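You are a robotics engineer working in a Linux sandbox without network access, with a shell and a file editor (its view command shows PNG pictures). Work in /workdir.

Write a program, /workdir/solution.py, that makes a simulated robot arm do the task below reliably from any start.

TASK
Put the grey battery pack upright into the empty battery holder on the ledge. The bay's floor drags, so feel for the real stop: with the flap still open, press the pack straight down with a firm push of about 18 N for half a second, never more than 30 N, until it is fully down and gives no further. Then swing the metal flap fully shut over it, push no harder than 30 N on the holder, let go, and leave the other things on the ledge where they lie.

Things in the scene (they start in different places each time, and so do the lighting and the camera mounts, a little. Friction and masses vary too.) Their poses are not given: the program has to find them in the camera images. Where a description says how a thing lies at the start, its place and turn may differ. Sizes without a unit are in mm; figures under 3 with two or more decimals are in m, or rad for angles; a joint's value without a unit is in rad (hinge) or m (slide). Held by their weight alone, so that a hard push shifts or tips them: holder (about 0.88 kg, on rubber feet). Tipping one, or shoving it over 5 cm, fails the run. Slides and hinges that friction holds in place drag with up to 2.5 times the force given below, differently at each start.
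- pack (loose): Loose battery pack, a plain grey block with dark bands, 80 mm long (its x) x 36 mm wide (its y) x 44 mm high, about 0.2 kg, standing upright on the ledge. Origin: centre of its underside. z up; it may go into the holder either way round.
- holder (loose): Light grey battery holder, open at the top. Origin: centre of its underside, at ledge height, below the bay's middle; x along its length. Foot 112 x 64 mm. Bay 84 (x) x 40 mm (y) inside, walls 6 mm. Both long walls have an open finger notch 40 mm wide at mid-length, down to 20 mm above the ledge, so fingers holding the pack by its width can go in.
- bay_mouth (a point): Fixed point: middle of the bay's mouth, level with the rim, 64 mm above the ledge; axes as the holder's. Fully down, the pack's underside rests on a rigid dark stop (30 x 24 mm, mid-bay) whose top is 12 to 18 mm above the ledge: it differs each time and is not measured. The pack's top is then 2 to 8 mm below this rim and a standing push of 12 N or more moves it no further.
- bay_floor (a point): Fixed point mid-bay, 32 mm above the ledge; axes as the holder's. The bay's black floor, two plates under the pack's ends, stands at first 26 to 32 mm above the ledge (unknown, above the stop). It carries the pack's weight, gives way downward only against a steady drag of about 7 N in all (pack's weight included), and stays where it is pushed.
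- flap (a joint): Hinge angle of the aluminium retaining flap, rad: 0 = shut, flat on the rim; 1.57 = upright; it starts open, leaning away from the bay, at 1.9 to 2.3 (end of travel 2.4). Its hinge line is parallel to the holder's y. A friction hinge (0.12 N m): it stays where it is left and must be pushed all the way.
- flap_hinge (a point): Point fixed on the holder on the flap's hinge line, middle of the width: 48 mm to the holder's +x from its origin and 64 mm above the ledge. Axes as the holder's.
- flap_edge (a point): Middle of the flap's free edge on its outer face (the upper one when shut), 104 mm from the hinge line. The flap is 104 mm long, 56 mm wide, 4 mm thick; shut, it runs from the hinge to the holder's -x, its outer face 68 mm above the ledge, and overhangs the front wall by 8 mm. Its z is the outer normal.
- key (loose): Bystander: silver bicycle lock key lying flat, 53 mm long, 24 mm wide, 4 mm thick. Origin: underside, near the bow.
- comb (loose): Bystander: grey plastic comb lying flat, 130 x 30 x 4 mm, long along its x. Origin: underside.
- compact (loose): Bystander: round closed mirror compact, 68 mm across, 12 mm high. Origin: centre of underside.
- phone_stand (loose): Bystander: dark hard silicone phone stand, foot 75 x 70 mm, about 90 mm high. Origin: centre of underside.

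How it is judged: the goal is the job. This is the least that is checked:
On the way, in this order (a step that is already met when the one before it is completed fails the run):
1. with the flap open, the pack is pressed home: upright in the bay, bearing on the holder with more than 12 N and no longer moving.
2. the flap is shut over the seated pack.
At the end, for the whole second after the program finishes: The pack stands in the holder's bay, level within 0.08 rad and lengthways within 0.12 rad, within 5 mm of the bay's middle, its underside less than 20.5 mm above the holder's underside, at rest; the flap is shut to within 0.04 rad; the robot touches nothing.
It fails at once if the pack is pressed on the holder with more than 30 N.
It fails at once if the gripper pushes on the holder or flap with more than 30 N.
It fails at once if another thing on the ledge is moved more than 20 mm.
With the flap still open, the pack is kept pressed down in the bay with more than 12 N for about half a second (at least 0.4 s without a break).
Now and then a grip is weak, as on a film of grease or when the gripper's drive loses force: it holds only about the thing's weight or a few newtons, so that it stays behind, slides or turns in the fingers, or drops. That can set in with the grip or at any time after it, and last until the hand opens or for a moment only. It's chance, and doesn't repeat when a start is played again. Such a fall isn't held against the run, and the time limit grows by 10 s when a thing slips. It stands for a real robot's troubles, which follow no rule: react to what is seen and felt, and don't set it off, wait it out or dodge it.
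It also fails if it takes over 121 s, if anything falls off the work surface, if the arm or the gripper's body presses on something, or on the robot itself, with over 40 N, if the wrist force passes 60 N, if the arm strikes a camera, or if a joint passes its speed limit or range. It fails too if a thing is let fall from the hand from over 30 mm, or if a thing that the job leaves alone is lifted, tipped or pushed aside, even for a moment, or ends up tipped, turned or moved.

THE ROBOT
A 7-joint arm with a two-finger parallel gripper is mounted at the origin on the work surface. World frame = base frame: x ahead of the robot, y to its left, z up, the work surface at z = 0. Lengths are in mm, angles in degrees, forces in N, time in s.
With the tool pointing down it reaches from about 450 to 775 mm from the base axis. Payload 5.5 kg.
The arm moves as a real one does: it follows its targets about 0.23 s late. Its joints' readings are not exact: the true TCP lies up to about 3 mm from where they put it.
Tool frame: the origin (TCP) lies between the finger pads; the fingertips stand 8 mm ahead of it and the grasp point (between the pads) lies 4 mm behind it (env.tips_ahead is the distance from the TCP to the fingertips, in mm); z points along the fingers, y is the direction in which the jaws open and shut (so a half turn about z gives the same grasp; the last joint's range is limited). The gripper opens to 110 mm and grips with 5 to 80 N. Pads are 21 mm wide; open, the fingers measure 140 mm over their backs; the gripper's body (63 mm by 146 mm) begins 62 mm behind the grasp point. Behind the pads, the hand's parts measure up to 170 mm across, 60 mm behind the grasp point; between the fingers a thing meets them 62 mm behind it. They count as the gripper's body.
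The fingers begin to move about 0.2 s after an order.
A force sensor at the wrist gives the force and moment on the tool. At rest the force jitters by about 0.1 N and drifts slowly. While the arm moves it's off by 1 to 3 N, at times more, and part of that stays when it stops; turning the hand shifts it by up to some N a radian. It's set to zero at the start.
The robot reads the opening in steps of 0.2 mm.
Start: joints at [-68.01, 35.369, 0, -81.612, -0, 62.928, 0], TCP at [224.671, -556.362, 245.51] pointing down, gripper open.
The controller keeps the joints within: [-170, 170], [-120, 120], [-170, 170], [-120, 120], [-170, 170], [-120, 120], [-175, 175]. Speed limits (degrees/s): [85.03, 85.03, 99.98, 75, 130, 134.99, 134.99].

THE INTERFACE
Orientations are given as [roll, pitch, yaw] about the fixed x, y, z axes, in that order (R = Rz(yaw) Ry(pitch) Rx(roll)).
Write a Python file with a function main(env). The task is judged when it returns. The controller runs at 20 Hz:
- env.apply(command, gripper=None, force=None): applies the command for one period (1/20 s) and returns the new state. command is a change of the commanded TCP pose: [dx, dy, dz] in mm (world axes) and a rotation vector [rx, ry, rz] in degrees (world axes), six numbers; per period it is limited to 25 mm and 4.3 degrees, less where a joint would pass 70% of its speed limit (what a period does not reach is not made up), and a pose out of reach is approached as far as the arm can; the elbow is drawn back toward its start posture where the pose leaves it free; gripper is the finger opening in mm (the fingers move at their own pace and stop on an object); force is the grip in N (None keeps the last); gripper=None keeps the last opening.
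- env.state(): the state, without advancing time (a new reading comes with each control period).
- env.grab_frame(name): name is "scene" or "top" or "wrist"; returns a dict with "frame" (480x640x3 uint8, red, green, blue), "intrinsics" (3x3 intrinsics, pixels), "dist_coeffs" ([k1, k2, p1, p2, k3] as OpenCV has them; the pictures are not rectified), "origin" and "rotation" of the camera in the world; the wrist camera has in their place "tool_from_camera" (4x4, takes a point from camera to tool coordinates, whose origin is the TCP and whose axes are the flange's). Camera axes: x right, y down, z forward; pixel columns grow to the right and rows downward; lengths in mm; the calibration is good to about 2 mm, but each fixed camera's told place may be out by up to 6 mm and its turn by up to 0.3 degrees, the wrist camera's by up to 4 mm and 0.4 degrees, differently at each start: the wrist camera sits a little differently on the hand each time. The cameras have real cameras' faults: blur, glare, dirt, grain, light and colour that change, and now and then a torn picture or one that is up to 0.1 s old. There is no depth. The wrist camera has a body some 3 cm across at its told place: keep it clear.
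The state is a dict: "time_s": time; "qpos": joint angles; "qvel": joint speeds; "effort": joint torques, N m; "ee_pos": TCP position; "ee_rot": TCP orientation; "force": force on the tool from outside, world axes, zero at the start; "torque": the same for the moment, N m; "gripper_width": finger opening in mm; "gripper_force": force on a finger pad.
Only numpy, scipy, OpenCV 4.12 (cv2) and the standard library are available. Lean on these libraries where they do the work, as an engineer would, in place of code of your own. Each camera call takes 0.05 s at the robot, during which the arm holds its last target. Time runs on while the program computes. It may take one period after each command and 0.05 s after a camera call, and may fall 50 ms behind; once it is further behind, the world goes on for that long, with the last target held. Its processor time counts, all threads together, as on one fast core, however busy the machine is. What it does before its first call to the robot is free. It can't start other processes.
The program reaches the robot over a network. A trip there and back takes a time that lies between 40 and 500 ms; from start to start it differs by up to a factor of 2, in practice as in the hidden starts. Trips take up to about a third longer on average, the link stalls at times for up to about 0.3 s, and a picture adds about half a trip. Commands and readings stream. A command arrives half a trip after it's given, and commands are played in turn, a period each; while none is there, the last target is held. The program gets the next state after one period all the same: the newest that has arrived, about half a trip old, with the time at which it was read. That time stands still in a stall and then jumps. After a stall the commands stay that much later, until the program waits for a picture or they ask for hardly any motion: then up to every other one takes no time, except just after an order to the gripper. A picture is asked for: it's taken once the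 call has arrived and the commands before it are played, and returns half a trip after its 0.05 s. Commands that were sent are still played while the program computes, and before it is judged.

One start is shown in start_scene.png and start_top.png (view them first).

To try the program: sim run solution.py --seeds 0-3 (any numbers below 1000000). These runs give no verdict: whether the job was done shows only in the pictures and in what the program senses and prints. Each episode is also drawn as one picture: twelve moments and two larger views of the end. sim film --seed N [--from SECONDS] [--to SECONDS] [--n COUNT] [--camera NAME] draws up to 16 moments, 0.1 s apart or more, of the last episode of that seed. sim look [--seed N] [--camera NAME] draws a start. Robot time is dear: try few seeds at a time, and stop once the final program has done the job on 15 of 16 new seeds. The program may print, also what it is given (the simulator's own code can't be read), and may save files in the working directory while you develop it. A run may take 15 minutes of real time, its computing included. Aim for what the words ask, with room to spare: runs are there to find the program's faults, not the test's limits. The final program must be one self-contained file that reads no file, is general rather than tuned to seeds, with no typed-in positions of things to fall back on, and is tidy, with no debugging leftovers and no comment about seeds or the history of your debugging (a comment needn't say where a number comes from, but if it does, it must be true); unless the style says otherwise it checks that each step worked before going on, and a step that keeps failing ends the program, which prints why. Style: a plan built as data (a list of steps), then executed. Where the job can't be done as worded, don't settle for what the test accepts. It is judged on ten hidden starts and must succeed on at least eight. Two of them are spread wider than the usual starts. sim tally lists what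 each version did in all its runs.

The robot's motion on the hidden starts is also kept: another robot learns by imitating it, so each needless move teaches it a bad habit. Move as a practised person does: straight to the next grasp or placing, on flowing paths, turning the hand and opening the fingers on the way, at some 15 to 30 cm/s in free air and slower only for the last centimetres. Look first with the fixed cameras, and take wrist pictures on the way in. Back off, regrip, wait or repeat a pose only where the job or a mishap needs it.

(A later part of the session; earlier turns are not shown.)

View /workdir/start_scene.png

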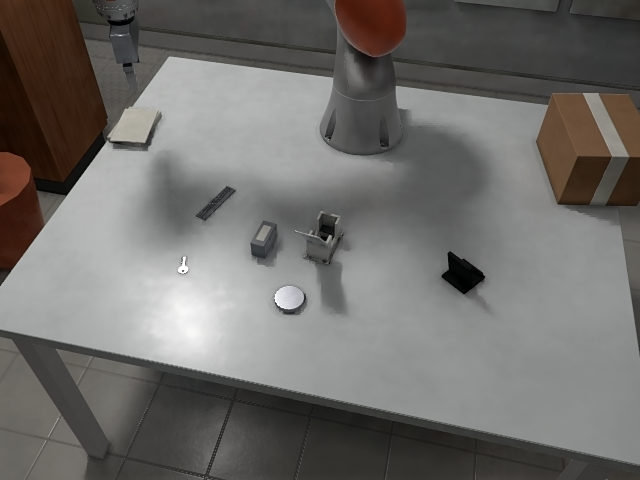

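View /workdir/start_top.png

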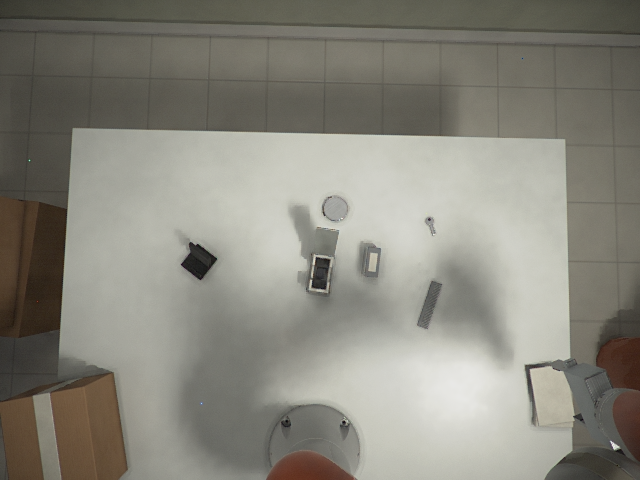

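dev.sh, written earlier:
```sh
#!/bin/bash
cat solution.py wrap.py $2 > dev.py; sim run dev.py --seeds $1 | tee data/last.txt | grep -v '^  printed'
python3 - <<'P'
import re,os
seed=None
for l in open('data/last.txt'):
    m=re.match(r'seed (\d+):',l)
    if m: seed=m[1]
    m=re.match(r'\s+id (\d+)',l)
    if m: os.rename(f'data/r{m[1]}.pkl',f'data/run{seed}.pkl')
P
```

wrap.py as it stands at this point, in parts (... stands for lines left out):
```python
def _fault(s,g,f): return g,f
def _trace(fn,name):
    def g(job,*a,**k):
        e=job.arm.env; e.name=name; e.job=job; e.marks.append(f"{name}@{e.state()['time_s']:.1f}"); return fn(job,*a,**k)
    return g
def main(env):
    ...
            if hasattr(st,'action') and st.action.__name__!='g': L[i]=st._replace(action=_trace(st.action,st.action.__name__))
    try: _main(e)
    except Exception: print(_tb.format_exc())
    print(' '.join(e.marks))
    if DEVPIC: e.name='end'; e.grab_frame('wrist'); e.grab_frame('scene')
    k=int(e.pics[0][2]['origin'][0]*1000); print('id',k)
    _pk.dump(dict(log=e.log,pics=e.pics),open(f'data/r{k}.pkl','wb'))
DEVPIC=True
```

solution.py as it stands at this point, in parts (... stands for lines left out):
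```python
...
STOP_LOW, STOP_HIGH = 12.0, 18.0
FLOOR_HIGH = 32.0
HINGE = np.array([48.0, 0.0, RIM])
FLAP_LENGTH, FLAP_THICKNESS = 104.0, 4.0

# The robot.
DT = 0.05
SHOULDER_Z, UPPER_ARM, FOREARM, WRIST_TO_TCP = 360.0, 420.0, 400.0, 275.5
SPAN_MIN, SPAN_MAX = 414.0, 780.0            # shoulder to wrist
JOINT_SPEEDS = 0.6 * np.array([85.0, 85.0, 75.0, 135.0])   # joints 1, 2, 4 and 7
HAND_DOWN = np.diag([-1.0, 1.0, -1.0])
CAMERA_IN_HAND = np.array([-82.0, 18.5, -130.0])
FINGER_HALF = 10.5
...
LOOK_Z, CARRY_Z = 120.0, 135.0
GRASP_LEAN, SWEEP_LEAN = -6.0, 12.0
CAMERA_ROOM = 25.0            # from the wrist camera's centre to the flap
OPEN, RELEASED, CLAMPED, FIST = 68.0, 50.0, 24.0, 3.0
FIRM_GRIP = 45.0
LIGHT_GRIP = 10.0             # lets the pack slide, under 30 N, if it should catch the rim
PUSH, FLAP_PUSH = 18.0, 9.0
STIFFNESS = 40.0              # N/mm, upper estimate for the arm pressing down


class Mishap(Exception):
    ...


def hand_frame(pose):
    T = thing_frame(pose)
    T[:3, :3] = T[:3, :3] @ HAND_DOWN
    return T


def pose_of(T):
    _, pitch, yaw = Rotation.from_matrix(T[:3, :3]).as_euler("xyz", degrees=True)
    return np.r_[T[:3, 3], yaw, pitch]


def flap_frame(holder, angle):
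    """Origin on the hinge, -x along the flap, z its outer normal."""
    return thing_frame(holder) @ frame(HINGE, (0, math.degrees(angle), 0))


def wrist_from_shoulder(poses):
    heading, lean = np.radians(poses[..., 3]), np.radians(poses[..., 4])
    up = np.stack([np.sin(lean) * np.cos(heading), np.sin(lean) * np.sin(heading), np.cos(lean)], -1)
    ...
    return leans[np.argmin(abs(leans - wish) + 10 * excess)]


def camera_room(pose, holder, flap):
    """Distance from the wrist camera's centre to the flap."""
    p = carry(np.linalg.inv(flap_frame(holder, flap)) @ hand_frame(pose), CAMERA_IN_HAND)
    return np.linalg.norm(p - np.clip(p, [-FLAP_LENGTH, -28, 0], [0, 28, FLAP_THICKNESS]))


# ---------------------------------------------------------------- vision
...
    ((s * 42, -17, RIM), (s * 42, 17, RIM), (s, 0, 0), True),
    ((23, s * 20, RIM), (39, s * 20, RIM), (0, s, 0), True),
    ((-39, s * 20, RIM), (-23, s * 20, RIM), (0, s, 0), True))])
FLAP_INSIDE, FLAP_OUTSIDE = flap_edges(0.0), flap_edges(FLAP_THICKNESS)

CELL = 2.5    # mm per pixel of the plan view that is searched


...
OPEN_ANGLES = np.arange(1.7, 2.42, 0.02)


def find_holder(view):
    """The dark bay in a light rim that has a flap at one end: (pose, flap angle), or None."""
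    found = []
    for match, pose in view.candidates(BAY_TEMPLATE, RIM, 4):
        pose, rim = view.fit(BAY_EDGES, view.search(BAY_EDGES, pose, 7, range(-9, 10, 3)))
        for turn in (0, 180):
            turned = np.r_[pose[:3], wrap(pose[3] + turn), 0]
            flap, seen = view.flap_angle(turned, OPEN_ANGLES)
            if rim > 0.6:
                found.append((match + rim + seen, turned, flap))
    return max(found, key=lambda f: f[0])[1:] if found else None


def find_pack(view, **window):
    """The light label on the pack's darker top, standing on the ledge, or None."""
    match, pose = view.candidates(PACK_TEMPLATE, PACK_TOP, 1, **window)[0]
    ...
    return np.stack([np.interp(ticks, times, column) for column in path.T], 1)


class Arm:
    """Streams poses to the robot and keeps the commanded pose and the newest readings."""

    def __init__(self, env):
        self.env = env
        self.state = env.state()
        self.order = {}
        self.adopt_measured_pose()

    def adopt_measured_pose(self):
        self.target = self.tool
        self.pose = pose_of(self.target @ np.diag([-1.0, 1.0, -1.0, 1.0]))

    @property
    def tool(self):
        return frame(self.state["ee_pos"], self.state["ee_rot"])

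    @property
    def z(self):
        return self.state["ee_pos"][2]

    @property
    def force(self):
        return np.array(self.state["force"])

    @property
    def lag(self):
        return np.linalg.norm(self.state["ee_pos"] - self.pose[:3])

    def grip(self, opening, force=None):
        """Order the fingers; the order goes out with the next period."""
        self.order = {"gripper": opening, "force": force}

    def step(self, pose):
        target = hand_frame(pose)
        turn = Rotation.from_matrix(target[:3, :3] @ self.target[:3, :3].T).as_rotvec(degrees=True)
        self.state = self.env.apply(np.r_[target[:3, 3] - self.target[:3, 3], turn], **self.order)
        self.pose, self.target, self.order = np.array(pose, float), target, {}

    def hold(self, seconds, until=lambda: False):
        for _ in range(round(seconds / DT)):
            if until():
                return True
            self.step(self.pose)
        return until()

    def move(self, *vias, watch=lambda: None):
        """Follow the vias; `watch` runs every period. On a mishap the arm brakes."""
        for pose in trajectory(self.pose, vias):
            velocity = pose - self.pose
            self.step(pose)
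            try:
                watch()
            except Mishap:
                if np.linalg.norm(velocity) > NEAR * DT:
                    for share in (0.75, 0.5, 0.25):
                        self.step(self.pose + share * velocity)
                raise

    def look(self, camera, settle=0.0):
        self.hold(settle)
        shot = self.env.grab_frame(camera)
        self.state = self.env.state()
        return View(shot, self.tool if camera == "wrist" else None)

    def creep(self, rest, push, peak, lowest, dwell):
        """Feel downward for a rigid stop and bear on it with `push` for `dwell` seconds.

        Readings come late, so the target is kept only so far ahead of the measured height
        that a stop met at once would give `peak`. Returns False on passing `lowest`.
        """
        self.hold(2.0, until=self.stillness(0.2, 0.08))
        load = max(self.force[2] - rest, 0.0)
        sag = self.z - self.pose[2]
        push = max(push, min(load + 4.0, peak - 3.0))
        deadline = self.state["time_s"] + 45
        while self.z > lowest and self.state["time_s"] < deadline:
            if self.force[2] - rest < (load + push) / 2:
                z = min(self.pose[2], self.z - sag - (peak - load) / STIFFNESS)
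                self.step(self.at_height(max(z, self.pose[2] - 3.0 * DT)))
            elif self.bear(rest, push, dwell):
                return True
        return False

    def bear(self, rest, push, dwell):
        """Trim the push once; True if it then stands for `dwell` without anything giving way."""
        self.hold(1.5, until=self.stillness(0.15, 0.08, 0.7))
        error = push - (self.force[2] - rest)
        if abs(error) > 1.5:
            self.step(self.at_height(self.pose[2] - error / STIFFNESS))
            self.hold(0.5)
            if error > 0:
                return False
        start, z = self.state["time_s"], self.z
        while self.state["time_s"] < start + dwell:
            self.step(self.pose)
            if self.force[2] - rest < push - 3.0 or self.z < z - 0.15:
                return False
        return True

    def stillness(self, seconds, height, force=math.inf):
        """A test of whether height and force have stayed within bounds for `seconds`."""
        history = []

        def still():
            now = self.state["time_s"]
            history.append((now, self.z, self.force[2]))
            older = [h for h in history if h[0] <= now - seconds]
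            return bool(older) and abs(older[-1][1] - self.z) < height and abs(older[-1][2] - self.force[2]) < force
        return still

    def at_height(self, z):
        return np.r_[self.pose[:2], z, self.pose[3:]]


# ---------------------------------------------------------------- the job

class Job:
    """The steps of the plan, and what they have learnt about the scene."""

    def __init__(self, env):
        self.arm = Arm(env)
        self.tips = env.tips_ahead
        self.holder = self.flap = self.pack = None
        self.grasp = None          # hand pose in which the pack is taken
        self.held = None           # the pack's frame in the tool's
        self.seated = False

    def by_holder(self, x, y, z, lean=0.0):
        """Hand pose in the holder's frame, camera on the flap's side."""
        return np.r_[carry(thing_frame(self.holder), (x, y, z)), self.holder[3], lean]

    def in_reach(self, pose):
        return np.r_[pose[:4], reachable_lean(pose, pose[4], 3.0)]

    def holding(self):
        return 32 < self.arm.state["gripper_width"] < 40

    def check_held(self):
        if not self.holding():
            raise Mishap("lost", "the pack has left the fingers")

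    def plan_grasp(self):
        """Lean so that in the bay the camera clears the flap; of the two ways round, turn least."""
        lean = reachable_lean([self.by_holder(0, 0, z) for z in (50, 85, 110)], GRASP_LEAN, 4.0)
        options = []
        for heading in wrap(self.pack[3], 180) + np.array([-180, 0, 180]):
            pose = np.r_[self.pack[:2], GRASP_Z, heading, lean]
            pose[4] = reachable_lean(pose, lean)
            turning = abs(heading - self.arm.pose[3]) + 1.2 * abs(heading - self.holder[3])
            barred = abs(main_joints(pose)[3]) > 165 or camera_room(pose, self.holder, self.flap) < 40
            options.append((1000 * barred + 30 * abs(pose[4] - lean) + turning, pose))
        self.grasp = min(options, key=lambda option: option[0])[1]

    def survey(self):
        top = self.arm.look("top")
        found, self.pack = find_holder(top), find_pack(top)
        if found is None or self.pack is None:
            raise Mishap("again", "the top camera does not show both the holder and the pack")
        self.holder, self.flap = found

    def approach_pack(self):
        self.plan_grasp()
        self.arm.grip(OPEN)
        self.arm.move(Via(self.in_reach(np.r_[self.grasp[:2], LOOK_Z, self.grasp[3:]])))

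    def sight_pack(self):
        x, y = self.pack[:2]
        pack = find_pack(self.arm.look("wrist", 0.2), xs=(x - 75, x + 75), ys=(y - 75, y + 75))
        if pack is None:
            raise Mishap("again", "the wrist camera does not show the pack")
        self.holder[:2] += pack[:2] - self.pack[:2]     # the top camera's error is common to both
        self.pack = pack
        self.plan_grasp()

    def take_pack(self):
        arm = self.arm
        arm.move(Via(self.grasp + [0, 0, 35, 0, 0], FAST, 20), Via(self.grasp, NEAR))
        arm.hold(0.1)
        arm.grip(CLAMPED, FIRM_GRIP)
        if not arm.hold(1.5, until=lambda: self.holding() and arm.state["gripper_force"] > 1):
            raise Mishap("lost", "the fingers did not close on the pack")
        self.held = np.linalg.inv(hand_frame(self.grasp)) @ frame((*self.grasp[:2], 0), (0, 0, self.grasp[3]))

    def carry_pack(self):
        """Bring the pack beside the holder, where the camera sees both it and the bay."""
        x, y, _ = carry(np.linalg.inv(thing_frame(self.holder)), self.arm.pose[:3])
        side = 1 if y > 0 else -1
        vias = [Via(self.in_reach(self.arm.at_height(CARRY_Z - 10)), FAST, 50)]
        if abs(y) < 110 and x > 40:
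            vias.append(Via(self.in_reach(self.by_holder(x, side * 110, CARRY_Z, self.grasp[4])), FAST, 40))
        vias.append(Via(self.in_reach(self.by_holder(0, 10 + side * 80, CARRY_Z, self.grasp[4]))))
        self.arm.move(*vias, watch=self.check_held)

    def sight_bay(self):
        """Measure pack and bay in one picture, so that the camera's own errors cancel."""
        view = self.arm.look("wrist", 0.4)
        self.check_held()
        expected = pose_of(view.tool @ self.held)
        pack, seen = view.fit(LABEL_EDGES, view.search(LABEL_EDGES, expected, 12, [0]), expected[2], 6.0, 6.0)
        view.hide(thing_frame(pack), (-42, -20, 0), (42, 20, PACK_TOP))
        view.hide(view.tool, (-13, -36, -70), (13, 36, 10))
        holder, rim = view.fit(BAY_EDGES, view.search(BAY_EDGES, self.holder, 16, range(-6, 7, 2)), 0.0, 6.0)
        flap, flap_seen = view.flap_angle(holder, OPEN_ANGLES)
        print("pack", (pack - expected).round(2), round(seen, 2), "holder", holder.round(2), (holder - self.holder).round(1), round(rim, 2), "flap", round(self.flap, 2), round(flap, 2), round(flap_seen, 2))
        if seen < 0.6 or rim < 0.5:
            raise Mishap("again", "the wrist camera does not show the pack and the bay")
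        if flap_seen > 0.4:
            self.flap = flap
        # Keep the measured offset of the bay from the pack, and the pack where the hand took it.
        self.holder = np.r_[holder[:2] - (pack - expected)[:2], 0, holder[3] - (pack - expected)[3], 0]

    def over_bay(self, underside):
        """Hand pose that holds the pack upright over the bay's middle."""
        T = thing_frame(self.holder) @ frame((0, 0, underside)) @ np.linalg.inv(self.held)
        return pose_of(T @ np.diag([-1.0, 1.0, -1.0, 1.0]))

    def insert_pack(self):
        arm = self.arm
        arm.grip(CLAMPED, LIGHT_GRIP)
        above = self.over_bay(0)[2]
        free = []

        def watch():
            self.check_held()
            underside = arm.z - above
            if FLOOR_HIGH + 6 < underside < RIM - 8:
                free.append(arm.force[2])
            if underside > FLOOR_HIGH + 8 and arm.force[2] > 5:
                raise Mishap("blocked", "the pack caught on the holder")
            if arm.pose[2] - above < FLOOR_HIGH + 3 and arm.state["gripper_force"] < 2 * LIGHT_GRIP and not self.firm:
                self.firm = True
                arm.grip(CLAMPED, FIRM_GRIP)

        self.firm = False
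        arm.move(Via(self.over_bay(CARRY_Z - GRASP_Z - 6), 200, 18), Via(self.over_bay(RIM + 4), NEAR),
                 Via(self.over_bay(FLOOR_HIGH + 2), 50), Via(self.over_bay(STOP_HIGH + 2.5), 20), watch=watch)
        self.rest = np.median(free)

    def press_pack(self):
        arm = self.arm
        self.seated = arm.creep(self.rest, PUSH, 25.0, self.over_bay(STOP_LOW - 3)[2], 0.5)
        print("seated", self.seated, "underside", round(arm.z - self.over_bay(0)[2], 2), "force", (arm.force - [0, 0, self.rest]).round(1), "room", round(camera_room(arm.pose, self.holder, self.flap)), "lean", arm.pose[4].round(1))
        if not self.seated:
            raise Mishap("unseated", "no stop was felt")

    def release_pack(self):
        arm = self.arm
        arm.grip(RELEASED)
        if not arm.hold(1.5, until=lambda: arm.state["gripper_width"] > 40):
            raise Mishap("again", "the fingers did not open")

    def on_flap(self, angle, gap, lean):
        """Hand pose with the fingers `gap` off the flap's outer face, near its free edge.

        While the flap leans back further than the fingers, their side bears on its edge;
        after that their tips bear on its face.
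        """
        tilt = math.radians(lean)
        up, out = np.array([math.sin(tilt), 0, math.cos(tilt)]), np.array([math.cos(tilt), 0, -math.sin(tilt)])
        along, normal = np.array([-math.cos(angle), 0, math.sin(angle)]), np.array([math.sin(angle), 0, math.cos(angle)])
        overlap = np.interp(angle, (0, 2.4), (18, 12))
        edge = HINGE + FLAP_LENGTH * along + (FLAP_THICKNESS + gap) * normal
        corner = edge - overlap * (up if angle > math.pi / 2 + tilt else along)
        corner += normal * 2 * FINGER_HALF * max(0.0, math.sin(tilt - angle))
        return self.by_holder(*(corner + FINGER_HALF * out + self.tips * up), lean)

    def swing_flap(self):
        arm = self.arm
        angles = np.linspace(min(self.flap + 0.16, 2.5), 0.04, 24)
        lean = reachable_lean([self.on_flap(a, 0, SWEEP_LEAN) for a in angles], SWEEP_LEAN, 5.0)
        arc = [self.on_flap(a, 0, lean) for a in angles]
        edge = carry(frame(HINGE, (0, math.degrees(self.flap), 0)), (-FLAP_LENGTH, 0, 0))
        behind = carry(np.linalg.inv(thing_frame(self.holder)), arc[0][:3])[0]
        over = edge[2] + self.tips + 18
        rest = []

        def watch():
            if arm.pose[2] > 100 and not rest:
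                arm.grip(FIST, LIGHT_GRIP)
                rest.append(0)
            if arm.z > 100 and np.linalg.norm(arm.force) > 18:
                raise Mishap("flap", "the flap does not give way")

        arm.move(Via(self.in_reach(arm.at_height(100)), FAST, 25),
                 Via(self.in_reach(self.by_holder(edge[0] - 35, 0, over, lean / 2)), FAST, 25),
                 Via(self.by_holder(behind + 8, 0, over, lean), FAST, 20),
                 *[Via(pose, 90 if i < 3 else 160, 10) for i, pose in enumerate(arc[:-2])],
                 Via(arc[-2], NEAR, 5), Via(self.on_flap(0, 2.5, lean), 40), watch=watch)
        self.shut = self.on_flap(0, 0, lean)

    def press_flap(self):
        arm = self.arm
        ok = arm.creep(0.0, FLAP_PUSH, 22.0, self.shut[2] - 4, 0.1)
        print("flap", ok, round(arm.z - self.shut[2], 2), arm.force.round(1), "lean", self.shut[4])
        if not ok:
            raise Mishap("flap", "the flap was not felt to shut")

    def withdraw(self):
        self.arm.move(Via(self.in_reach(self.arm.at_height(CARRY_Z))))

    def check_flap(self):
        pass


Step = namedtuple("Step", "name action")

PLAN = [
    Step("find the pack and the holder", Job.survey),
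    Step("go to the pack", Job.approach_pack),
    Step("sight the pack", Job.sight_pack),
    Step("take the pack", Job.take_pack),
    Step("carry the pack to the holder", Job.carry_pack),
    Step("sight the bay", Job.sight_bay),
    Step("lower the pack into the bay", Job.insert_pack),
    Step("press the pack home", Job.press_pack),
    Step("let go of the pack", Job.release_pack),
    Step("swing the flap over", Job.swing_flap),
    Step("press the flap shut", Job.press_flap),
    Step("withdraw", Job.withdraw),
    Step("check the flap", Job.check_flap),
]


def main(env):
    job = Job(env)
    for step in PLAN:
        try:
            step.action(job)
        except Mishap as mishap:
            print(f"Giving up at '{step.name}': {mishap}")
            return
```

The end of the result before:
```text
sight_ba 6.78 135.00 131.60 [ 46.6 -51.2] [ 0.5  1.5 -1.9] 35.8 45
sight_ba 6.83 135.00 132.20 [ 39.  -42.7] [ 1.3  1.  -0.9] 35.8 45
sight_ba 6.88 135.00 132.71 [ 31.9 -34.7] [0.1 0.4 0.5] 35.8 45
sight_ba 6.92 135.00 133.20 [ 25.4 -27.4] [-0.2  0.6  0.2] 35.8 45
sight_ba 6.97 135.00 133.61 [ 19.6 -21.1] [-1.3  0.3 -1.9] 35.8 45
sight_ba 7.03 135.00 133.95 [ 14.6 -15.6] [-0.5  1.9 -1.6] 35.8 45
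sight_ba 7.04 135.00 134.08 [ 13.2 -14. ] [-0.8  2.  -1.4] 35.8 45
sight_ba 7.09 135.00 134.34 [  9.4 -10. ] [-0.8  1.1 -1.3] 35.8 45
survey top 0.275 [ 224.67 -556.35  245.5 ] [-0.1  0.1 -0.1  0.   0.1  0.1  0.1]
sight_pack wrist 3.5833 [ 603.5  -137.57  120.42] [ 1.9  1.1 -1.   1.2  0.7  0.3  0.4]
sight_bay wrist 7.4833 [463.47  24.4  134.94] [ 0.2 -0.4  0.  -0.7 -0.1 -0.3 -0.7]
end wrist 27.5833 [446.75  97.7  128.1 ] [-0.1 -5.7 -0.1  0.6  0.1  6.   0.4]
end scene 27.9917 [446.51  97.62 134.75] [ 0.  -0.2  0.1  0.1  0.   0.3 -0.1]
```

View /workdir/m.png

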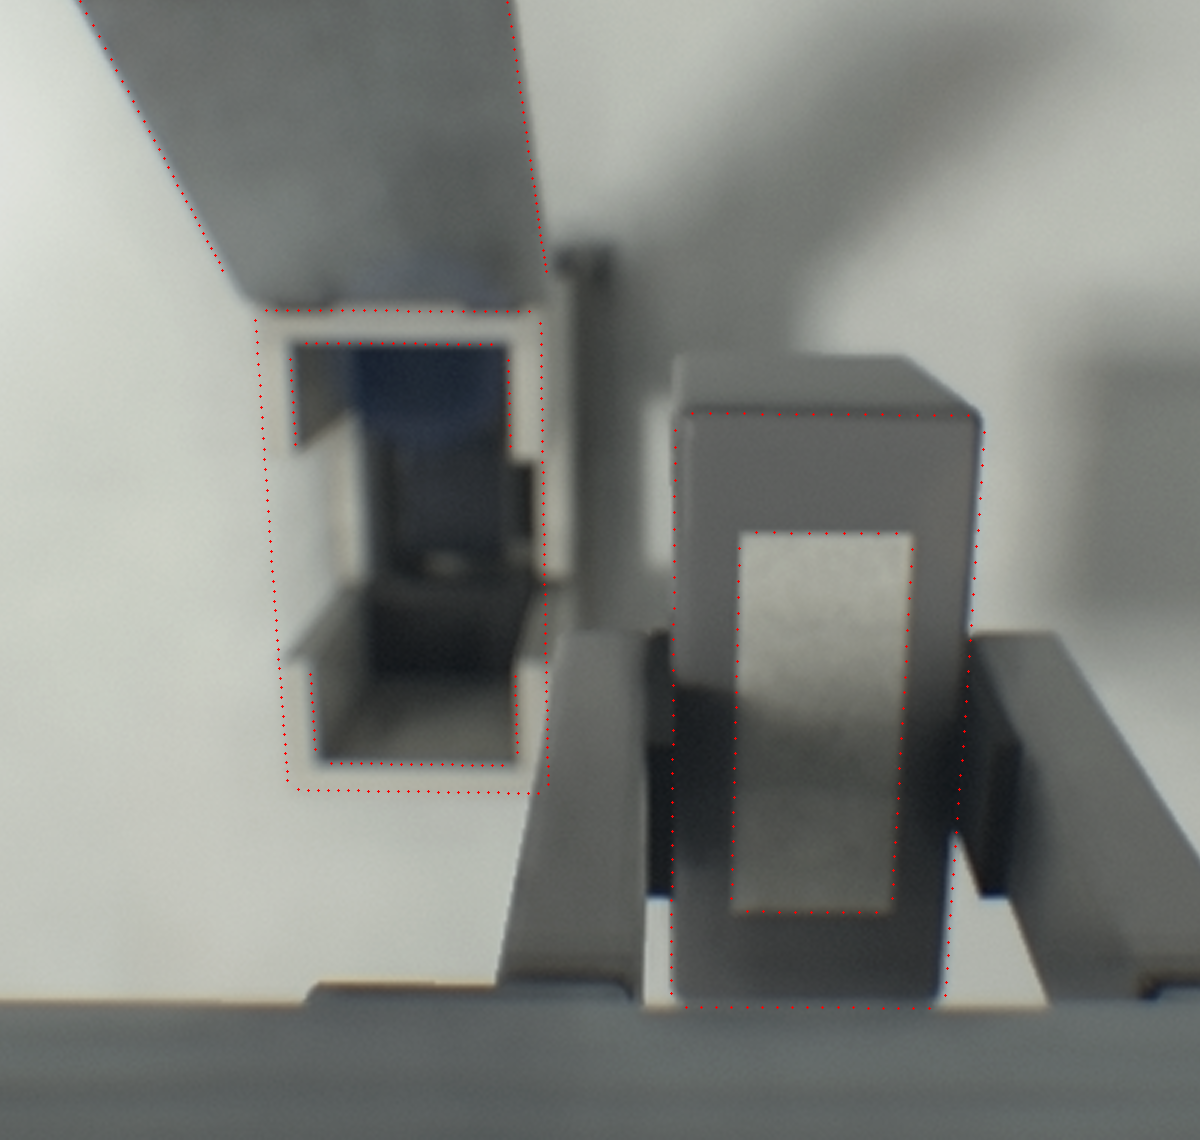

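```bash
cd /workdir; python3 - <<'E'
s=open('solution.py').read()
s=s.replace('''OPEN, RELEASED, CLAMPED, FIST = 68.0, 50.0, 24.0, 3.0''','''OPEN, RELEASED, CLAMPED, FIST = 62.0, 48.0, 24.0, 3.0''')
s=s.replace('''PUSH, FLAP_PUSH = 18.0, 9.0
STIFFNESS = 40.0              # N/mm, upper estimate for the arm pressing down
''','''PUSH, FLAP_PUSH = 18.0, 10.0
PEAK = 25.0                   # the most a stop may give when it is met unawares
STIFF_GRIP, STIFF_TIPS = 50.0, 26.0     # N/mm pressing down 480 mm from the base
TRIES = 3
''')
s=s.replace("FLAP_LENGTH, FLAP_THICKNESS = 104.0, 4.0\n","FLAP_LENGTH, FLAP_THICKNESS = 104.0, 4.0\nFLAP_AT_START = (1.9, 2.3)\n")
s=s.replace('''def camera_room(pose, holder, flap):
    """Distance from the wrist camera's centre to the flap."""
    p = carry(np.linalg.inv(flap_frame(holder, flap)) @ hand_frame(pose), CAMERA_IN_HAND)
    return np.linalg.norm(p - np.clip(p, [-FLAP_LENGTH, -28, 0], [0, 28, FLAP_THICKNESS]))
''','''def box_distance(T, low, high, points):
    """Distance of world points from a box given in the frame T."""
    p = carry(np.linalg.inv(T), points)
    return np.linalg.norm(p - np.clip(p, low, high), axis=-1)
''')
s=s.replace('''    return T


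def pose_of(T):
    _, pitch, yaw = Rotation.from_matrix(T[:3, :3]).as_euler("xyz", degrees=True)
    return np.r_[T[:3, 3], yaw, pitch]
''','''    return T


def pose_of(T):
    _, pitch, yaw = Rotation.from_matrix(T[:3, :3]).as_euler("xyz", degrees=True)
    return np.r_[T[:3, 3], yaw, pitch]


def hand_pose_of(T):
    return pose_of(T @ HAND_DOWN)
''')
s=s.replace('''    T = thing_frame(pose)
    T[:3, :3] = T[:3, :3] @ HAND_DOWN
    return T
''','''    return thing_frame(pose) @ HAND_DOWN
''').replace("HAND_DOWN = np.diag([-1.0, 1.0, -1.0])","HAND_DOWN = np.diag([-1.0, 1.0, -1.0, 1.0])")
s=s.replace('''FLAP_INSIDE, FLAP_OUTSIDE = flap_edges(0.0), flap_edges(FLAP_THICKNESS)
''','''FLAP_INSIDE, FLAP_OUTSIDE = flap_edges(0.0), flap_edges(FLAP_THICKNESS)
SHUT_EDGES = FLAP_OUTSIDE._replace(points=FLAP_OUTSIDE.points + HINGE)
''')
a=s.index('def find_holder'); b=s.index('def find_pack')
s=s[:a]+'''def find_holder(view):
    """The dark bay in a light rim that has a flap at its +x end, or None."""
    found = []
    for match, pose in view.candidates(BAY_TEMPLATE, RIM, 4):
        pose, rim = view.fit(BAY_EDGES, view.search(BAY_EDGES, pose, 7, range(-9, 10, 3)))
        for turn in (0, 180) if rim > 0.8 else ():
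            turned = np.r_[pose[:3], wrap(pose[3] + turn), 0]
            flap = view.flap_angle(turned, OPEN_ANGLES[::2])[1]
            facing = math.cos(math.radians(turned[3]))      # the flap opens away from the robot
            found.append((match + rim + flap + 0.15 * facing, turned))
    return max(found, key=lambda f: f[0])[1] if found else None


'''+s[b:]
s=s[:s.index('class Arm:')]+'''class Arm:
    """Streams poses to the robot and keeps the commanded pose and the newest readings."""

    def __init__(self, env):
        self.env = env
        self.state = env.state()
        self.order = {}
        self.grip_force = None
        self.target = self.tool
        self.pose = hand_pose_of(self.target)

    @property
    def tool(self):
        return frame(self.state["ee_pos"], self.state["ee_rot"])

    @property
    def z(self):
        return self.state["ee_pos"][2]

    @property
    def force(self):
        return np.array(self.state["force"])

    def at_height(self, z):
        return np.r_[self.pose[:2], z, self.pose[3:]]

    def grip(self, opening, force):
        """Order the fingers; the order goes out with the next period."""
        self.order, self.grip_force = {"gripper": opening, "force": force}, force

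    def step(self, pose):
        target = hand_frame(pose)
        turn = Rotation.from_matrix(target[:3, :3] @ self.target[:3, :3].T).as_rotvec(degrees=True)
        self.state = self.env.apply(np.r_[target[:3, 3] - self.target[:3, 3], turn], **self.order)
        self.pose, self.target, self.order = np.array(pose, float), target, {}

    def hold(self, seconds, until=lambda: False):
        for _ in range(round(seconds / DT)):
            if until():
                return True
            self.step(self.pose)
        return until()

    def arrive(self, within):
        """Wait for the readings to reach the commanded pose; if they never do, go on from theirs."""
        def there():
            miss = hand_pose_of(self.tool) - self.pose
            miss[3] = wrap(miss[3])
            return np.linalg.norm(miss * METRIC) < within

        if not self.hold(2.0, until=there):
            self.target, heading = self.tool, self.pose[3]
            self.pose = hand_pose_of(self.target)
            self.pose[3] = heading + wrap(self.pose[3] - heading)

    def move(self, *vias, watch=lambda: None):
        """Follow the vias; `watch` runs every period. On a mishap at speed the arm brakes."""
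        for pose in trajectory(self.pose, vias):
            velocity = pose - self.pose
            self.step(pose)
            try:
                watch()
            except Mishap:
                if np.linalg.norm(velocity) > NEAR * DT:
                    for share in (0.75, 0.5, 0.25):
                        self.step(self.pose + share * velocity)
                raise

    def look(self, camera, within=2.0):
        """A picture, taken once the arm is nearly at rest."""
        self.arrive(within)
        shot = self.env.grab_frame(camera)
        self.state = self.env.state()
        return View(shot, self.tool if camera == "wrist" else None)

    def steady(self, seconds, height, force):
        """Hold until height and vertical force have stayed within these bounds for `seconds`."""
        history = []

        def unchanged():
            history.append((self.state["time_s"], self.z, self.force[2]))
            rows = np.array(history)
            older = np.flatnonzero(rows[:, 0] <= rows[-1, 0] - seconds)
            return len(older) > 0 and (np.ptp(rows[older[-1]:, 1:], axis=0) < (height, force)).all()

        return self.hold(2.5, until=unchanged)

    def press(self, rest, push, dwell, stiffness, lowest, watch=lambda load: None):
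        """Feel downward for a rigid stop and bear on it with `push` for `dwell` seconds.

        Readings come late, so the target leads the measured height only by as much as would
        give PEAK against a stop met at once. Returns False on passing `lowest`.
        """
        stiffness *= min((480 / np.linalg.norm(self.pose[:2])) ** 2, 1.4)
        self.steady(0.15, 0.1, math.inf)
        drag, sag = max(self.force[2] - rest, 0.0), self.z - self.pose[2]
        push = max(push, min(drag + 4.0, PEAK - 3.0))
        deadline = self.state["time_s"] + 45
        while self.z > lowest and self.state["time_s"] < deadline:
            load = self.force[2] - rest
            watch(load)
            if load < min(drag + 2.5, push - 1.0):
                lead = sag + (PEAK - drag) / stiffness
                self.step(self.at_height(np.clip(self.z - lead, self.pose[2] - 3.0 * DT, self.pose[2])))
                continue
            self.step(self.at_height(self.z - sag - (push - drag) / stiffness))
            for _ in range(5):
                stands = self.steady(dwell, 0.15, 2.5)
                load = self.force[2] - rest
                if stands and push - 1.5 < load < push + 4.0:
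                    return True
                if load < drag + 2.0:
                    break
                self.step(self.at_height(self.pose[2] - (push - load) / stiffness))
                self.hold(0.35)
        return False


# ---------------------------------------------------------------- the job

class Job:
    """The steps of the plan, and what they have learnt about the scene."""

    def __init__(self, env):
        self.arm = Arm(env)
        self.tips = env.tips_ahead
        self.park = self.arm.pose
        self.holder = self.pack = None
        self.flap = FLAP_AT_START      # least and greatest angle it may have
        self.grasp = None              # hand pose in which the pack is taken
        self.opening = OPEN
        self.held = None               # the pack's frame in the tool's
        self.rest = 0.0                # vertical force reading when nothing is touched
        self.sweep_lean = SWEEP_LEAN

    # -- poses

    def by_holder(self, x, y, z, lean=0.0):
        """Hand pose in the holder's frame, camera on the flap's side."""
        return np.r_[carry(thing_frame(self.holder), (x, y, z)), self.holder[3], lean]

    def from_holder(self, point):
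        return carry(np.linalg.inv(thing_frame(self.holder)), point)

    def over_bay(self, underside):
        """Hand pose that holds the pack upright over the bay's middle."""
        pose = hand_pose_of(thing_frame(self.holder) @ frame((0, 0, underside)) @ np.linalg.inv(self.held))
        pose[3] = self.holder[3] + wrap(pose[3] - self.holder[3])
        return pose

    def on_flap(self, angle, gap=0.0):
        """Hand pose with the fingers `gap` off the flap's outer face, near its free edge.

        While the flap leans back further than the fingers, their side bears on its edge;
        after that their tips bear on its face. They slide toward the hinge on the way, so
        that friction presses the holder down instead of tipping it.
        """
        tilt = math.radians(self.sweep_lean)
        up, out = np.array([math.sin(tilt), 0, math.cos(tilt)]), np.array([math.cos(tilt), 0, -math.sin(tilt)])
        along = np.array([-math.cos(angle), 0, math.sin(angle)])
        normal = np.array([math.sin(angle), 0, math.cos(angle)])
        overlap = np.interp(angle, (0, 2.4), (18, 12))
        edge = HINGE + FLAP_LENGTH * along + (FLAP_THICKNESS + gap) * normal
        corner = edge - overlap * (up if angle > math.pi / 2 + tilt else along)
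        corner += normal * 2 * FINGER_HALF * max(0.0, math.sin(tilt - angle))
        return self.by_holder(*(corner + FINGER_HALF * out + self.tips * up), self.sweep_lean)

    def camera_room(self, pose):
        """Distance from the wrist camera's centre to the flap."""
        camera = carry(hand_frame(pose), CAMERA_IN_HAND)
        return min(box_distance(flap_frame(self.holder, angle), (-FLAP_LENGTH, -28, 0), (0, 28, FLAP_THICKNESS), camera)
                   for angle in np.linspace(*self.flap, 3))

    def plan_grasp(self):
        """Lean so that in the bay the camera clears the flap; of the two ways round, turn least."""
        lean = reachable_lean([self.by_holder(0, 0, z) for z in (50, 85, 110)], GRASP_LEAN, 4.0)
        options = []
        for heading in wrap(self.pack[3], 180) + np.array([-180, 0, 180]):
            pose = np.r_[self.pack[:2], GRASP_Z, heading, lean]
            pose[4] = reachable_lean(pose, lean)
            turning = abs(heading - self.arm.pose[3]) + 1.2 * abs(heading - self.holder[3])
            barred = abs(main_joints(pose)[3]) > 165 or self.camera_room(pose) < 40
            options.append((1000 * barred + 30 * abs(pose[4] - lean) + turning, pose))
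        self.grasp = min(options, key=lambda option: option[0])[1]
        for self.opening in (OPEN, RELEASED):
            backs = [(x, y * (self.opening / 2 + 15), 0) for x in (-FINGER_HALF, FINGER_HALF) for y in (-1, 1)]
            backs = carry(hand_frame(self.grasp), backs)
            if box_distance(thing_frame(self.holder), (-48, -26, 0), (48, 26, RIM), backs).min() > 3:
                return
        raise Mishap("again", "the pack stands too close to the holder for the fingers")

    def travel(self, goal, *then, watch=lambda: None):
        """Rise if low, then cross to `goal`, bowing the path if reach or the flap call for it."""
        start, lift = self.arm.pose, []
        if start[2] < LOOK_Z - 5:
            start = in_reach(self.arm.at_height(LOOK_Z + 5))
            lift = [Via(start, FAST, 50)]
        dx, dy = goal[:2] - start[:2]
        aside = np.array([-dy, dx, 0, 0, 0]) / max(math.hypot(dx, dy), 1.0)
        options = []
        for bow in (0, 20, -20, 45, -45, 80, -80, 130, -130):
            vias = lift + [Via((start + goal) / 2 + bow * aside, FAST, 300)] * (bow != 0)
            vias.append(Via(goal, FAST, 40))
            path = trajectory(self.arm.pose, vias)
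            room = box_distance(thing_frame(self.holder), (48, -28, 0), (125, 28, 165), path[:, :3]).min()
            span = np.linalg.norm(wrist_from_shoulder(path), axis=1).min()
            options.append((max(55 - room, 0) + 3 * max(SPAN_MIN - 1 - span, 0), vias))
            if options[-1][0] == 0:
                break
        self.arm.move(*min(options, key=lambda option: option[0])[1], *then, watch=watch)

    # -- checks

    def holding(self):
        return 32 < self.arm.state["gripper_width"] < 42

    def check_held(self):
        if not self.holding():
            self.pack[:2] = self.arm.state["ee_pos"][:2]
            over_bay = np.linalg.norm(self.from_holder(self.arm.state["ee_pos"])[:2]) < 15
            raise Mishap("unseated" if over_bay else "lost", "the pack has left the fingers")

    def measure_flap(self, view, holder, angles):
        angle, seen = view.flap_angle(holder, angles)
        if seen > 0.45:
            self.flap = (angle - 0.04, angle + 0.04)
        return seen > 0.45

    # -- steps

    def survey(self):
        top = self.arm.look("top")
        self.holder, self.pack = find_holder(top), find_pack(top)
        if self.holder is None or self.pack is None:
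            raise Mishap("again", "the top camera does not show both the holder and the pack")
        self.surveyed = self.pack

    def approach_pack(self):
        self.plan_grasp()
        self.arm.grip(self.opening, FIRM_GRIP)
        self.travel(in_reach(np.r_[self.grasp[:2], LOOK_Z, self.grasp[3:]]))

    def sight_pack(self):
        x, y = self.pack[:2]
        pack = find_pack(self.arm.look("wrist", 12.0), xs=(x - 140, x + 140), ys=(y - 140, y + 140))
        if pack is None:
            raise Mishap("unseen", "the wrist camera does not show the pack standing upright")
        if self.pack is self.surveyed:     # the top camera's error is common to both things
            self.holder[:2] += pack[:2] - self.pack[:2]
        self.pack = pack
        self.plan_grasp()

    def take_pack(self):
        arm = self.arm
        arm.grip(self.opening, FIRM_GRIP)
        above = self.grasp + [0, 0, 40, 0, 0]
        if np.linalg.norm((above - arm.pose)[[0, 1, 3]]) > 25:
            self.travel(in_reach(np.r_[above[:2], LOOK_Z, above[3:]]), Via(above, FAST, 15), Via(self.grasp, NEAR))
        else:
            arm.move(Via(above, FAST, 20), Via(self.grasp, NEAR))
        arm.arrive(6.0)
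        arm.grip(CLAMPED, FIRM_GRIP)
        if not arm.hold(1.5, until=lambda: self.holding() and arm.state["gripper_force"] > 1):
            raise Mishap("lost", "the fingers did not close on the pack")
        self.held = np.linalg.inv(hand_frame(self.grasp)) @ frame((*self.grasp[:2], 0), (0, 0, self.grasp[3]))

    def carry_pack(self):
        """Bring the pack beside the holder, where the camera sees both it and the bay."""
        side = 1 if self.from_holder(self.arm.pose[:3])[1] > 10 else -1
        self.travel(in_reach(self.by_holder(0, 10 + side * 90, CARRY_Z, self.grasp[4])), watch=self.check_held)

    def sight_bay(self):
        """Measure pack and bay in one picture, so that the camera's own errors cancel."""
        view = self.arm.look("wrist", 1.2)
        self.check_held()
        expected = pose_of(view.tool @ self.held)
        pack, seen = view.fit(LABEL_EDGES, view.search(LABEL_EDGES, expected, 12, [0]), expected[2], 6.0, 6.0)
        view.hide(thing_frame(pack), (-42, -20, 0), (42, 20, PACK_TOP))
        view.hide(view.tool, (-13, -36, -70), (13, 36, 10))
        holder, rim = view.fit(BAY_EDGES, view.search(BAY_EDGES, self.holder, 16, range(-6, 7, 2)), 0.0, 6.0)
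        print("pack", (pack - expected).round(2), round(seen, 2), "holder", holder.round(2), (holder - self.holder).round(1), round(rim, 2), "flap", np.round(view.flap_angle(holder, OPEN_ANGLES), 2))  # DEV
        if seen < 0.7:
            raise Mishap("askew", "the pack is not where the fingers took it")
        if rim < 0.55:
            raise Mishap("again", "the wrist camera does not show the bay")
        self.measure_flap(view, holder, OPEN_ANGLES)
        # The jaws centre and square the pack, and the holder stands on the ledge: what the
        # picture says otherwise is the camera's error.
        across = view.tool[:3, 1]
        error = np.r_[across[:2] * (across @ (pack - expected)[:3]), holder[2], wrap(pack[3] - expected[3]), 0]
        pack, self.holder = pack - error, holder - error
        slid, turned = pack[2] - expected[2], pack[4] - expected[4]
        if abs(slid) < 2.5 and abs(turned) < 1.5:
            pack[2], pack[4] = expected[2], expected[4]
        self.held = np.linalg.inv(view.tool) @ thing_frame(pack)
        lean = self.over_bay(0)[4]
        strain = abs(reachable_lean([self.over_bay(z) for z in (15, 45, 75)], lean, -2.0) - lean)
        if slid < -7 or abs(turned) > 6 or strain > 1 or self.camera_room(self.over_bay(26)) < CAMERA_ROOM - 4:
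            raise Mishap("askew", "the pack has slid or turned in the fingers")

    def lowest_in_grip(self):
        """How low the pack's underside may go before the camera nears the flap."""
        heights = np.arange(STOP_LOW - 4, 27.0)
        return next((z for z in heights if self.camera_room(self.over_bay(z)) > CAMERA_ROOM), heights[-1])

    def insert_pack(self):
        arm = self.arm
        arm.grip(CLAMPED, LIGHT_GRIP)
        offset, free = self.over_bay(0)[2], [arm.force[2]]

        def watch():
            self.check_held()
            if arm.z - offset > FLOOR_HIGH + 6:
                if arm.z - offset < RIM + 12 and arm.force[2] > np.median(free) + 5:
                    raise Mishap("blocked", "the pack caught on the holder")
                free.append(arm.force[2])
            if arm.pose[2] - offset < FLOOR_HIGH + 3 and arm.grip_force != FIRM_GRIP:
                arm.grip(CLAMPED, FIRM_GRIP)

        end = max(STOP_HIGH + 2.5, self.lowest_in_grip())
        arm.move(Via(self.over_bay(RIM + 28), 200, 16), Via(self.over_bay(RIM + 4), NEAR),
                 Via(self.over_bay(FLOOR_HIGH + 2), 50), Via(self.over_bay(end), 20), watch=watch)
        self.rest = np.median(free[-10:])

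    def press_pack(self):
        def watch(load):
            self.check_held()
            if load < 3.5:
                raise Mishap("unseated", "the fingers slide along the pack")

        lowest = self.over_bay(self.lowest_in_grip())[2]
        if not self.arm.press(self.rest, PUSH, 0.5, STIFF_GRIP, lowest, watch):
            raise Mishap("unseated", "the stop lies lower than the hand may go with the pack in its grip")
        arm = self.arm; print("seated: underside", round(arm.z - self.over_bay(0)[2], 2), "force", (arm.force - [0, 0, self.rest]).round(1), "room", round(self.camera_room(arm.pose)), "lean", arm.pose[4].round(1))  # DEV

    def release_pack(self):
        arm = self.arm
        arm.grip(RELEASED, LIGHT_GRIP)
        if not arm.hold(1.5, until=lambda: arm.state["gripper_width"] > 43):
            raise Mishap("again", "the fingers did not open")

    def swing_flap(self):
        """Rise over the flap's edge, closing the fingers, come down behind it and bring it over."""
        arm = self.arm
        angles = np.linspace(min(self.flap[1] + 0.12, 2.5), 0.0, 24)[:-1]
        self.sweep_lean = SWEEP_LEAN
        self.sweep_lean = reachable_lean([self.on_flap(a) for a in angles], SWEEP_LEAN, 5.0)
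        arc = [self.on_flap(a) for a in angles]
        edge = self.from_holder(carry(flap_frame(self.holder, self.flap[0]), (-FLAP_LENGTH, 0, 0)))
        over = max(edge[2] + self.tips + 18, arc[0][2] + 15)
        vias = [Via(in_reach(arm.at_height(100)), FAST, 25)] if arm.pose[2] < 90 else []
        if self.from_holder(arm.pose[:3])[0] < edge[0] - 45:
            vias.append(Via(in_reach(self.by_holder(edge[0] - 35, 0, over, self.sweep_lean / 2)), FAST, 25))
        vias.append(Via(self.by_holder(self.from_holder(arc[0][:3])[0] + 8, 0, over, self.sweep_lean), FAST, 20))
        vias += [Via(pose, 90 if i < 3 else 160, 10) for i, pose in enumerate(arc[:-1])]
        vias += [Via(arc[-1], NEAR, 5), Via(self.on_flap(0, 2.0), 40)]

        def watch():
            if arm.pose[2] > 100 and arm.grip_force != FIRM_GRIP:
                arm.grip(FIST, FIRM_GRIP)
            if arm.z > 90 and np.linalg.norm(arm.force) > 18:
                raise Mishap("flap", "the flap does not give way")

        arm.move(*vias, watch=watch)

    def press_flap(self):
        if not self.arm.press(0.0, FLAP_PUSH, 0.2, STIFF_TIPS * 1.2, self.on_flap(0, -4.0)[2]):
            raise Mishap("flap", "the flap was not felt to come down on the rim")
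        arm = self.arm; print("flap", round(arm.z - self.on_flap(0)[2], 2), arm.force.round(1), "lean", self.sweep_lean)  # DEV

    def withdraw(self):
        self.arm.move(Via(in_reach(self.arm.at_height(max(self.arm.pose[2] + 20, CARRY_Z)))))

    def check_flap(self):
        view = self.arm.look("wrist", 12.0)
        seen = view.support(SHUT_EDGES, thing_frame(view.search(SHUT_EDGES, self.holder, 12, (-2, 0, 2))), 3)
        print("shut", round(seen, 2))  # DEV
        if seen < 0.5:
            raise Mishap("flap", "the flap is not seen lying shut")

    # -- steps that only a mishap calls for

    def hover_over_pack(self):
        """Open the hand and look down on the place where the pack left it."""
        self.arm.grip(OPEN, FIRM_GRIP)
        self.travel(in_reach(np.r_[self.pack[:2], LOOK_Z, self.arm.pose[3], GRASP_LEAN]))

    def search_pack(self):
        """One more wrist picture, else the top camera with the arm out of its view."""
        try:
            self.sight_pack()
        except Mishap:
            self.travel(self.park)
            pack = find_pack(self.arm.look("top", 12.0))
            if pack is None:
                raise Mishap("again", "the pack does not stand upright anywhere on the ledge")
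            self.pack = pack
            self.approach_pack()
            self.sight_pack()

    def back_out(self):
        self.arm.move(Via(in_reach(self.arm.at_height(CARRY_Z + 10))), watch=self.check_held)

    def set_pack_down(self):
        """Stand the pack where it came from; the light grip lets the ledge level it."""
        arm = self.arm
        self.pack[:2] = self.grasp[:2]
        self.travel(in_reach(np.r_[self.grasp[:2], CARRY_Z, self.grasp[3:]]),
                    Via(self.grasp + [0, 0, 45, 0, 0], 150), watch=self.check_held)
        arm.grip(CLAMPED, 0.7 * LIGHT_GRIP)
        arm.move(Via(self.grasp - [0, 0, 10, 0, 0], 50))
        arm.arrive(6.0)
        self.release_pack()

    def sight_pack_in_bay(self):
        arm = self.arm
        arm.move(Via(in_reach(arm.at_height(max(arm.pose[2] + 1, 100))), FAST, 20),
                 Via(in_reach(self.by_holder(0, 0, LOOK_Z + 10))))
        view = arm.look("wrist")
        fits = [view.fit(LABEL_EDGES, view.search(LABEL_EDGES, self.holder + [0, 0, z, 0, 0], 10, (-2, 0, 2)), z, 8.0, 6.0)
                for z in (15, 23, 31)]
        pack, seen = max(fits, key=lambda fit: fit[1])
        print("in bay", self.from_holder(pack[:3]).round(1), pack[3:].round(1), seen)  # DEV
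        if seen < 0.7 or abs(pack[4]) > 8 or np.linalg.norm(pack[:2] - self.holder[:2]) > 9:
            raise Mishap("lost", "the pack does not stand in the bay")

    def press_with_tips(self):
        arm = self.arm
        lean = reachable_lean([self.by_holder(0, 0, z) for z in (60, 85, 110)], -3.0, 2.0)
        tilt = math.radians(lean)

        def pressing(underside):
            z = underside + PACK_TOP + self.tips * math.cos(tilt) + FINGER_HALF * abs(math.sin(tilt))
            return self.by_holder(0, 0, z, lean)

        rest = arm.force[2]
        arm.grip(FIST, LIGHT_GRIP)
        arm.move(Via(pressing(FLOOR_HIGH + 5), NEAR, 5), Via(pressing(STOP_HIGH + 3), 20))
        if not arm.press(rest, PUSH, 0.5, STIFF_TIPS, pressing(STOP_LOW - 4)[2]):
            raise Mishap("unseated", "no stop was felt under the pack")
        print("tips: underside", round(arm.z - pressing(0)[2], 2), arm.force.round(1))  # DEV

    def sight_flap(self):
        if not self.measure_flap(self.arm.look("wrist"), self.holder, np.arange(0.0, 2.42, 0.03)):
            raise Mishap("again", "the wrist camera does not show the flap")


# ---------------------------------------------------------------- the plan

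Step = namedtuple("Step", "name action")

PLAN = [
    Step("find the pack and the holder", Job.survey),
    Step("go to the pack", Job.approach_pack),
    Step("sight the pack", Job.sight_pack),
    Step("take the pack", Job.take_pack),
    Step("carry the pack to the holder", Job.carry_pack),
    Step("sight the bay", Job.sight_bay),
    Step("lower the pack into the bay", Job.insert_pack),
    Step("press the pack home", Job.press_pack),
    Step("let go of the pack", Job.release_pack),
    Step("swing the flap over", Job.swing_flap),
    Step("press the flap shut", Job.press_flap),
    Step("withdraw", Job.withdraw),
    Step("check the flap", Job.check_flap),
]


def plan_from(action):
    return PLAN[[step.action for step in PLAN].index(action):]


REGRASP = [Step("look where the pack was left", Job.hover_over_pack)] + plan_from(Job.sight_pack)
SET_DOWN = [Step("set the pack down", Job.set_pack_down)] + REGRASP

# What remains to be done after each kind of mishap; "again" repeats the step itself.
RECOVERY = {
    "lost": REGRASP,
    "unseen": [Step("search for the pack", Job.search_pack)] + plan_from(Job.take_pack),
    "askew": SET_DOWN,
    "blocked": [Step("back out of the bay", Job.back_out)] + SET_DOWN,
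    "unseated": [Step("let go of the pack", Job.release_pack),
                 Step("see that the pack is in the bay", Job.sight_pack_in_bay),
                 Step("press the pack home with the fingertips", Job.press_with_tips)] + plan_from(Job.swing_flap),
    "flap": [Step("withdraw", Job.withdraw), Step("sight the flap", Job.sight_flap)] + plan_from(Job.swing_flap),
}


def main(env):
    job, steps, failures = Job(env), list(PLAN), Counter()
    while steps:
        step = steps.pop(0)
        try:
            step.action(job)
        except Mishap as mishap:
            failures[step.name] += 1
            if failures[step.name] > TRIES:
                print(f"Giving up, '{step.name}' keeps failing: {mishap}.")
                return
            print(f"Mishap in '{step.name}': {mishap}.")
            steps = [step] + steps if mishap.kind == "again" else list(RECOVERY[mishap.kind])
    print("Done: the pack is pressed home and the flap is shut.")
'''
s=s.replace('''def box_distance(''','''def in_reach(pose):
    return np.r_[pose[:4], reachable_lean(pose, pose[4], 3.0)]


def box_distance(''')
open('solution.py','w').write(s)
w=open('wrap.py').read()
w=w.replace('''e.name=name; e.job=job;''','''e.name=name; e.job=job;''').replace('''return fn(job,*a,**k)''','''
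        if name=='release_pack' and DEVPIC: e.grab_frame('wrist')
        return fn(job,*a,**k)''').replace("; \n","\n")
w=w.replace("    print(' '.join(e.marks))","""    print(' '.join(e.marks))
    pk={}
    for n,c,st in e.log: pk[n]=max(pk.get(n,0),float(np.linalg.norm(st['force'])))
    print({k:round(v,1) for k,v in pk.items() if v>5})""")
w=w.replace("    if DEVPIC: e.name='end'; e.grab_frame('wrist'); e.grab_frame('scene')\n","")
open('wrap.py','w').write(w)
E
./dev.sh 7,12,13,2
```

```text
seed 7: ran (31.68 s, 0.29 s of it while the program computed)
  peaks (forces smoothed over 0.04 s; joint_speed as a share of its limit): {'wrist_N': 19.08, 'joint_speed': 0.59}
    pack [-0.66  2.01  0.02  0.48  0.2 ] 1.0 holder [372.47 222.27  -1.69  -8.01   0.  ] [-0.7  4.2 -1.7 -0.3  0. ] 1.0 flap [2.13 0.88]
    seated: underside 17.65 force [-3.1 -2.1 19.5] room 44 lean -3.7
    flap -0.83 [ 0.8 -0.2  8.5] lean 12.0
    shut 0.89
    Done: the pack is pressed home and the flap is shut.
    survey@0.0 approach_pack@0.6 sight_pack@2.8 take_pack@3.9 carry_pack@5.9 sight_bay@8.1 insert_pack@9.5 press_pack@11.8 release_pack@19.1 swing_flap@20.2 press_flap@23.3 withdraw@28.7 check_flap@29.3
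    {'press_pack': 19.3, 'release_pack': 17.0, 'swing_flap': 7.1, 'press_flap': 14.2, 'withdraw': 8.6}
    id 462898
seed 12: ran (26.22 s, 0.3 s of it while the program computed)
  peaks (forces smoothed over 0.04 s; joint_speed as a share of its limit): {'wrist_N': 16.28, 'joint_speed': 0.57}
    pack [ 2.01  0.9  -3.82 -0.09 -1.85] 1.0 holder [357.65 255.25   0.59  -9.77   0.  ] [-1.2  9.1  0.6 -0.4  0. ] 1.0 flap [2.3  0.64]
    seated: underside 19.47 force [-3.1 -2.2 16.8] room 65 lean -3.2
    flap -0.83 [-0.9 -1.1 10.4] lean 12.0
    shut 0.95
    Done: the pack is pressed home and the flap is shut.
    survey@0.0 approach_pack@0.5 sight_pack@2.3 take_pack@3.2 carry_pack@5.0 sight_bay@7.8 insert_pack@8.9 press_pack@11.2 release_pack@14.9 swing_flap@15.8 press_flap@19.1 withdraw@23.4 check_flap@24.0
    {'take_pack': 6.3, 'insert_pack': 6.1, 'press_pack': 16.7, 'release_pack': 15.3, 'swing_flap': 6.4, 'press_flap': 12.1, 'withdraw': 9.4}
    id 485689
seed 13: ran (32.32 s, 0.45 s of it while the program computed)
  peaks (forces smoothed over 0.04 s; joint_speed as a share of its limit): {'wrist_N': 17.09, 'joint_speed': 0.59}
    pack [-0.41 -1.03  0.88 -0.09 -0.71] 1.0 holder [562.8   90.97  -1.44  -7.37  -0.  ] [ 0.4  1.2 -1.4 -0.4 -0. ] 1.0 flap [2.3  0.78]
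    seated: underside 15.81 force [-3.4 -1.3 17.5] room 66 lean -6.0
    flap -1.0 [ 0.3 -0.6 10. ] lean 12.0
    shut 0.9
    Done: the pack is pressed home and the flap is shut.
    survey@0.0 approach_pack@0.7 sight_pack@3.0 take_pack@3.9 carry_pack@5.8 sight_bay@7.1 insert_pack@8.5 press_pack@10.7 release_pack@19.0 swing_flap@19.9 press_flap@23.7 withdraw@29.5 check_flap@30.1
    {'insert_pack': 5.6, 'press_pack': 15.7, 'release_pack': 15.5, 'swing_flap': 6.7, 'press_flap': 17.6, 'withdraw': 10.1}
    id 500389
seed 2: ran (29.14 s, 0.37 s of it while the program computed)
  peaks (forces smoothed over 0.04 s; joint_speed as a share of its limit): {'wrist_N': 18.7, 'joint_speed': 0.6}
    pack [-0.15  0.35 -2.44 -0.33 -0.05] 1.0 holder [473.69  91.52  -3.09 -12.38  -0.  ] [-2.8 -1.2 -3.1 -0.8 -0. ] 1.0 flap [2.3 1. ]
    seated: underside 16.57 force [-3.7 -0.7 17.8] room 66 lean -6.0
    flap -1.02 [ 0.8 -0.5 12.3] lean 12.0
    shut 0.99
    Done: the pack is pressed home and the flap is shut.
    survey@0.0 approach_pack@0.6 sight_pack@3.1 take_pack@3.9 carry_pack@5.7 sight_bay@7.3 insert_pack@8.4 press_pack@10.6 release_pack@18.0 swing_flap@18.8 press_flap@22.3 withdraw@26.4 check_flap@27.0
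    {'press_pack': 19.0, 'release_pack': 16.6, 'swing_flap': 6.6, 'press_flap': 14.6, 'withdraw': 12.3}
    id 477531
seed 2 drawn, picture: /workdir/pics/film_29_2.png
seed 7 drawn, picture: /workdir/pics/film_29_7.png
seed 12 drawn, picture: /workdir/pics/film_29_12.png
seed 13 drawn, picture: /workdir/pics/film_29_13.png
4 run
```

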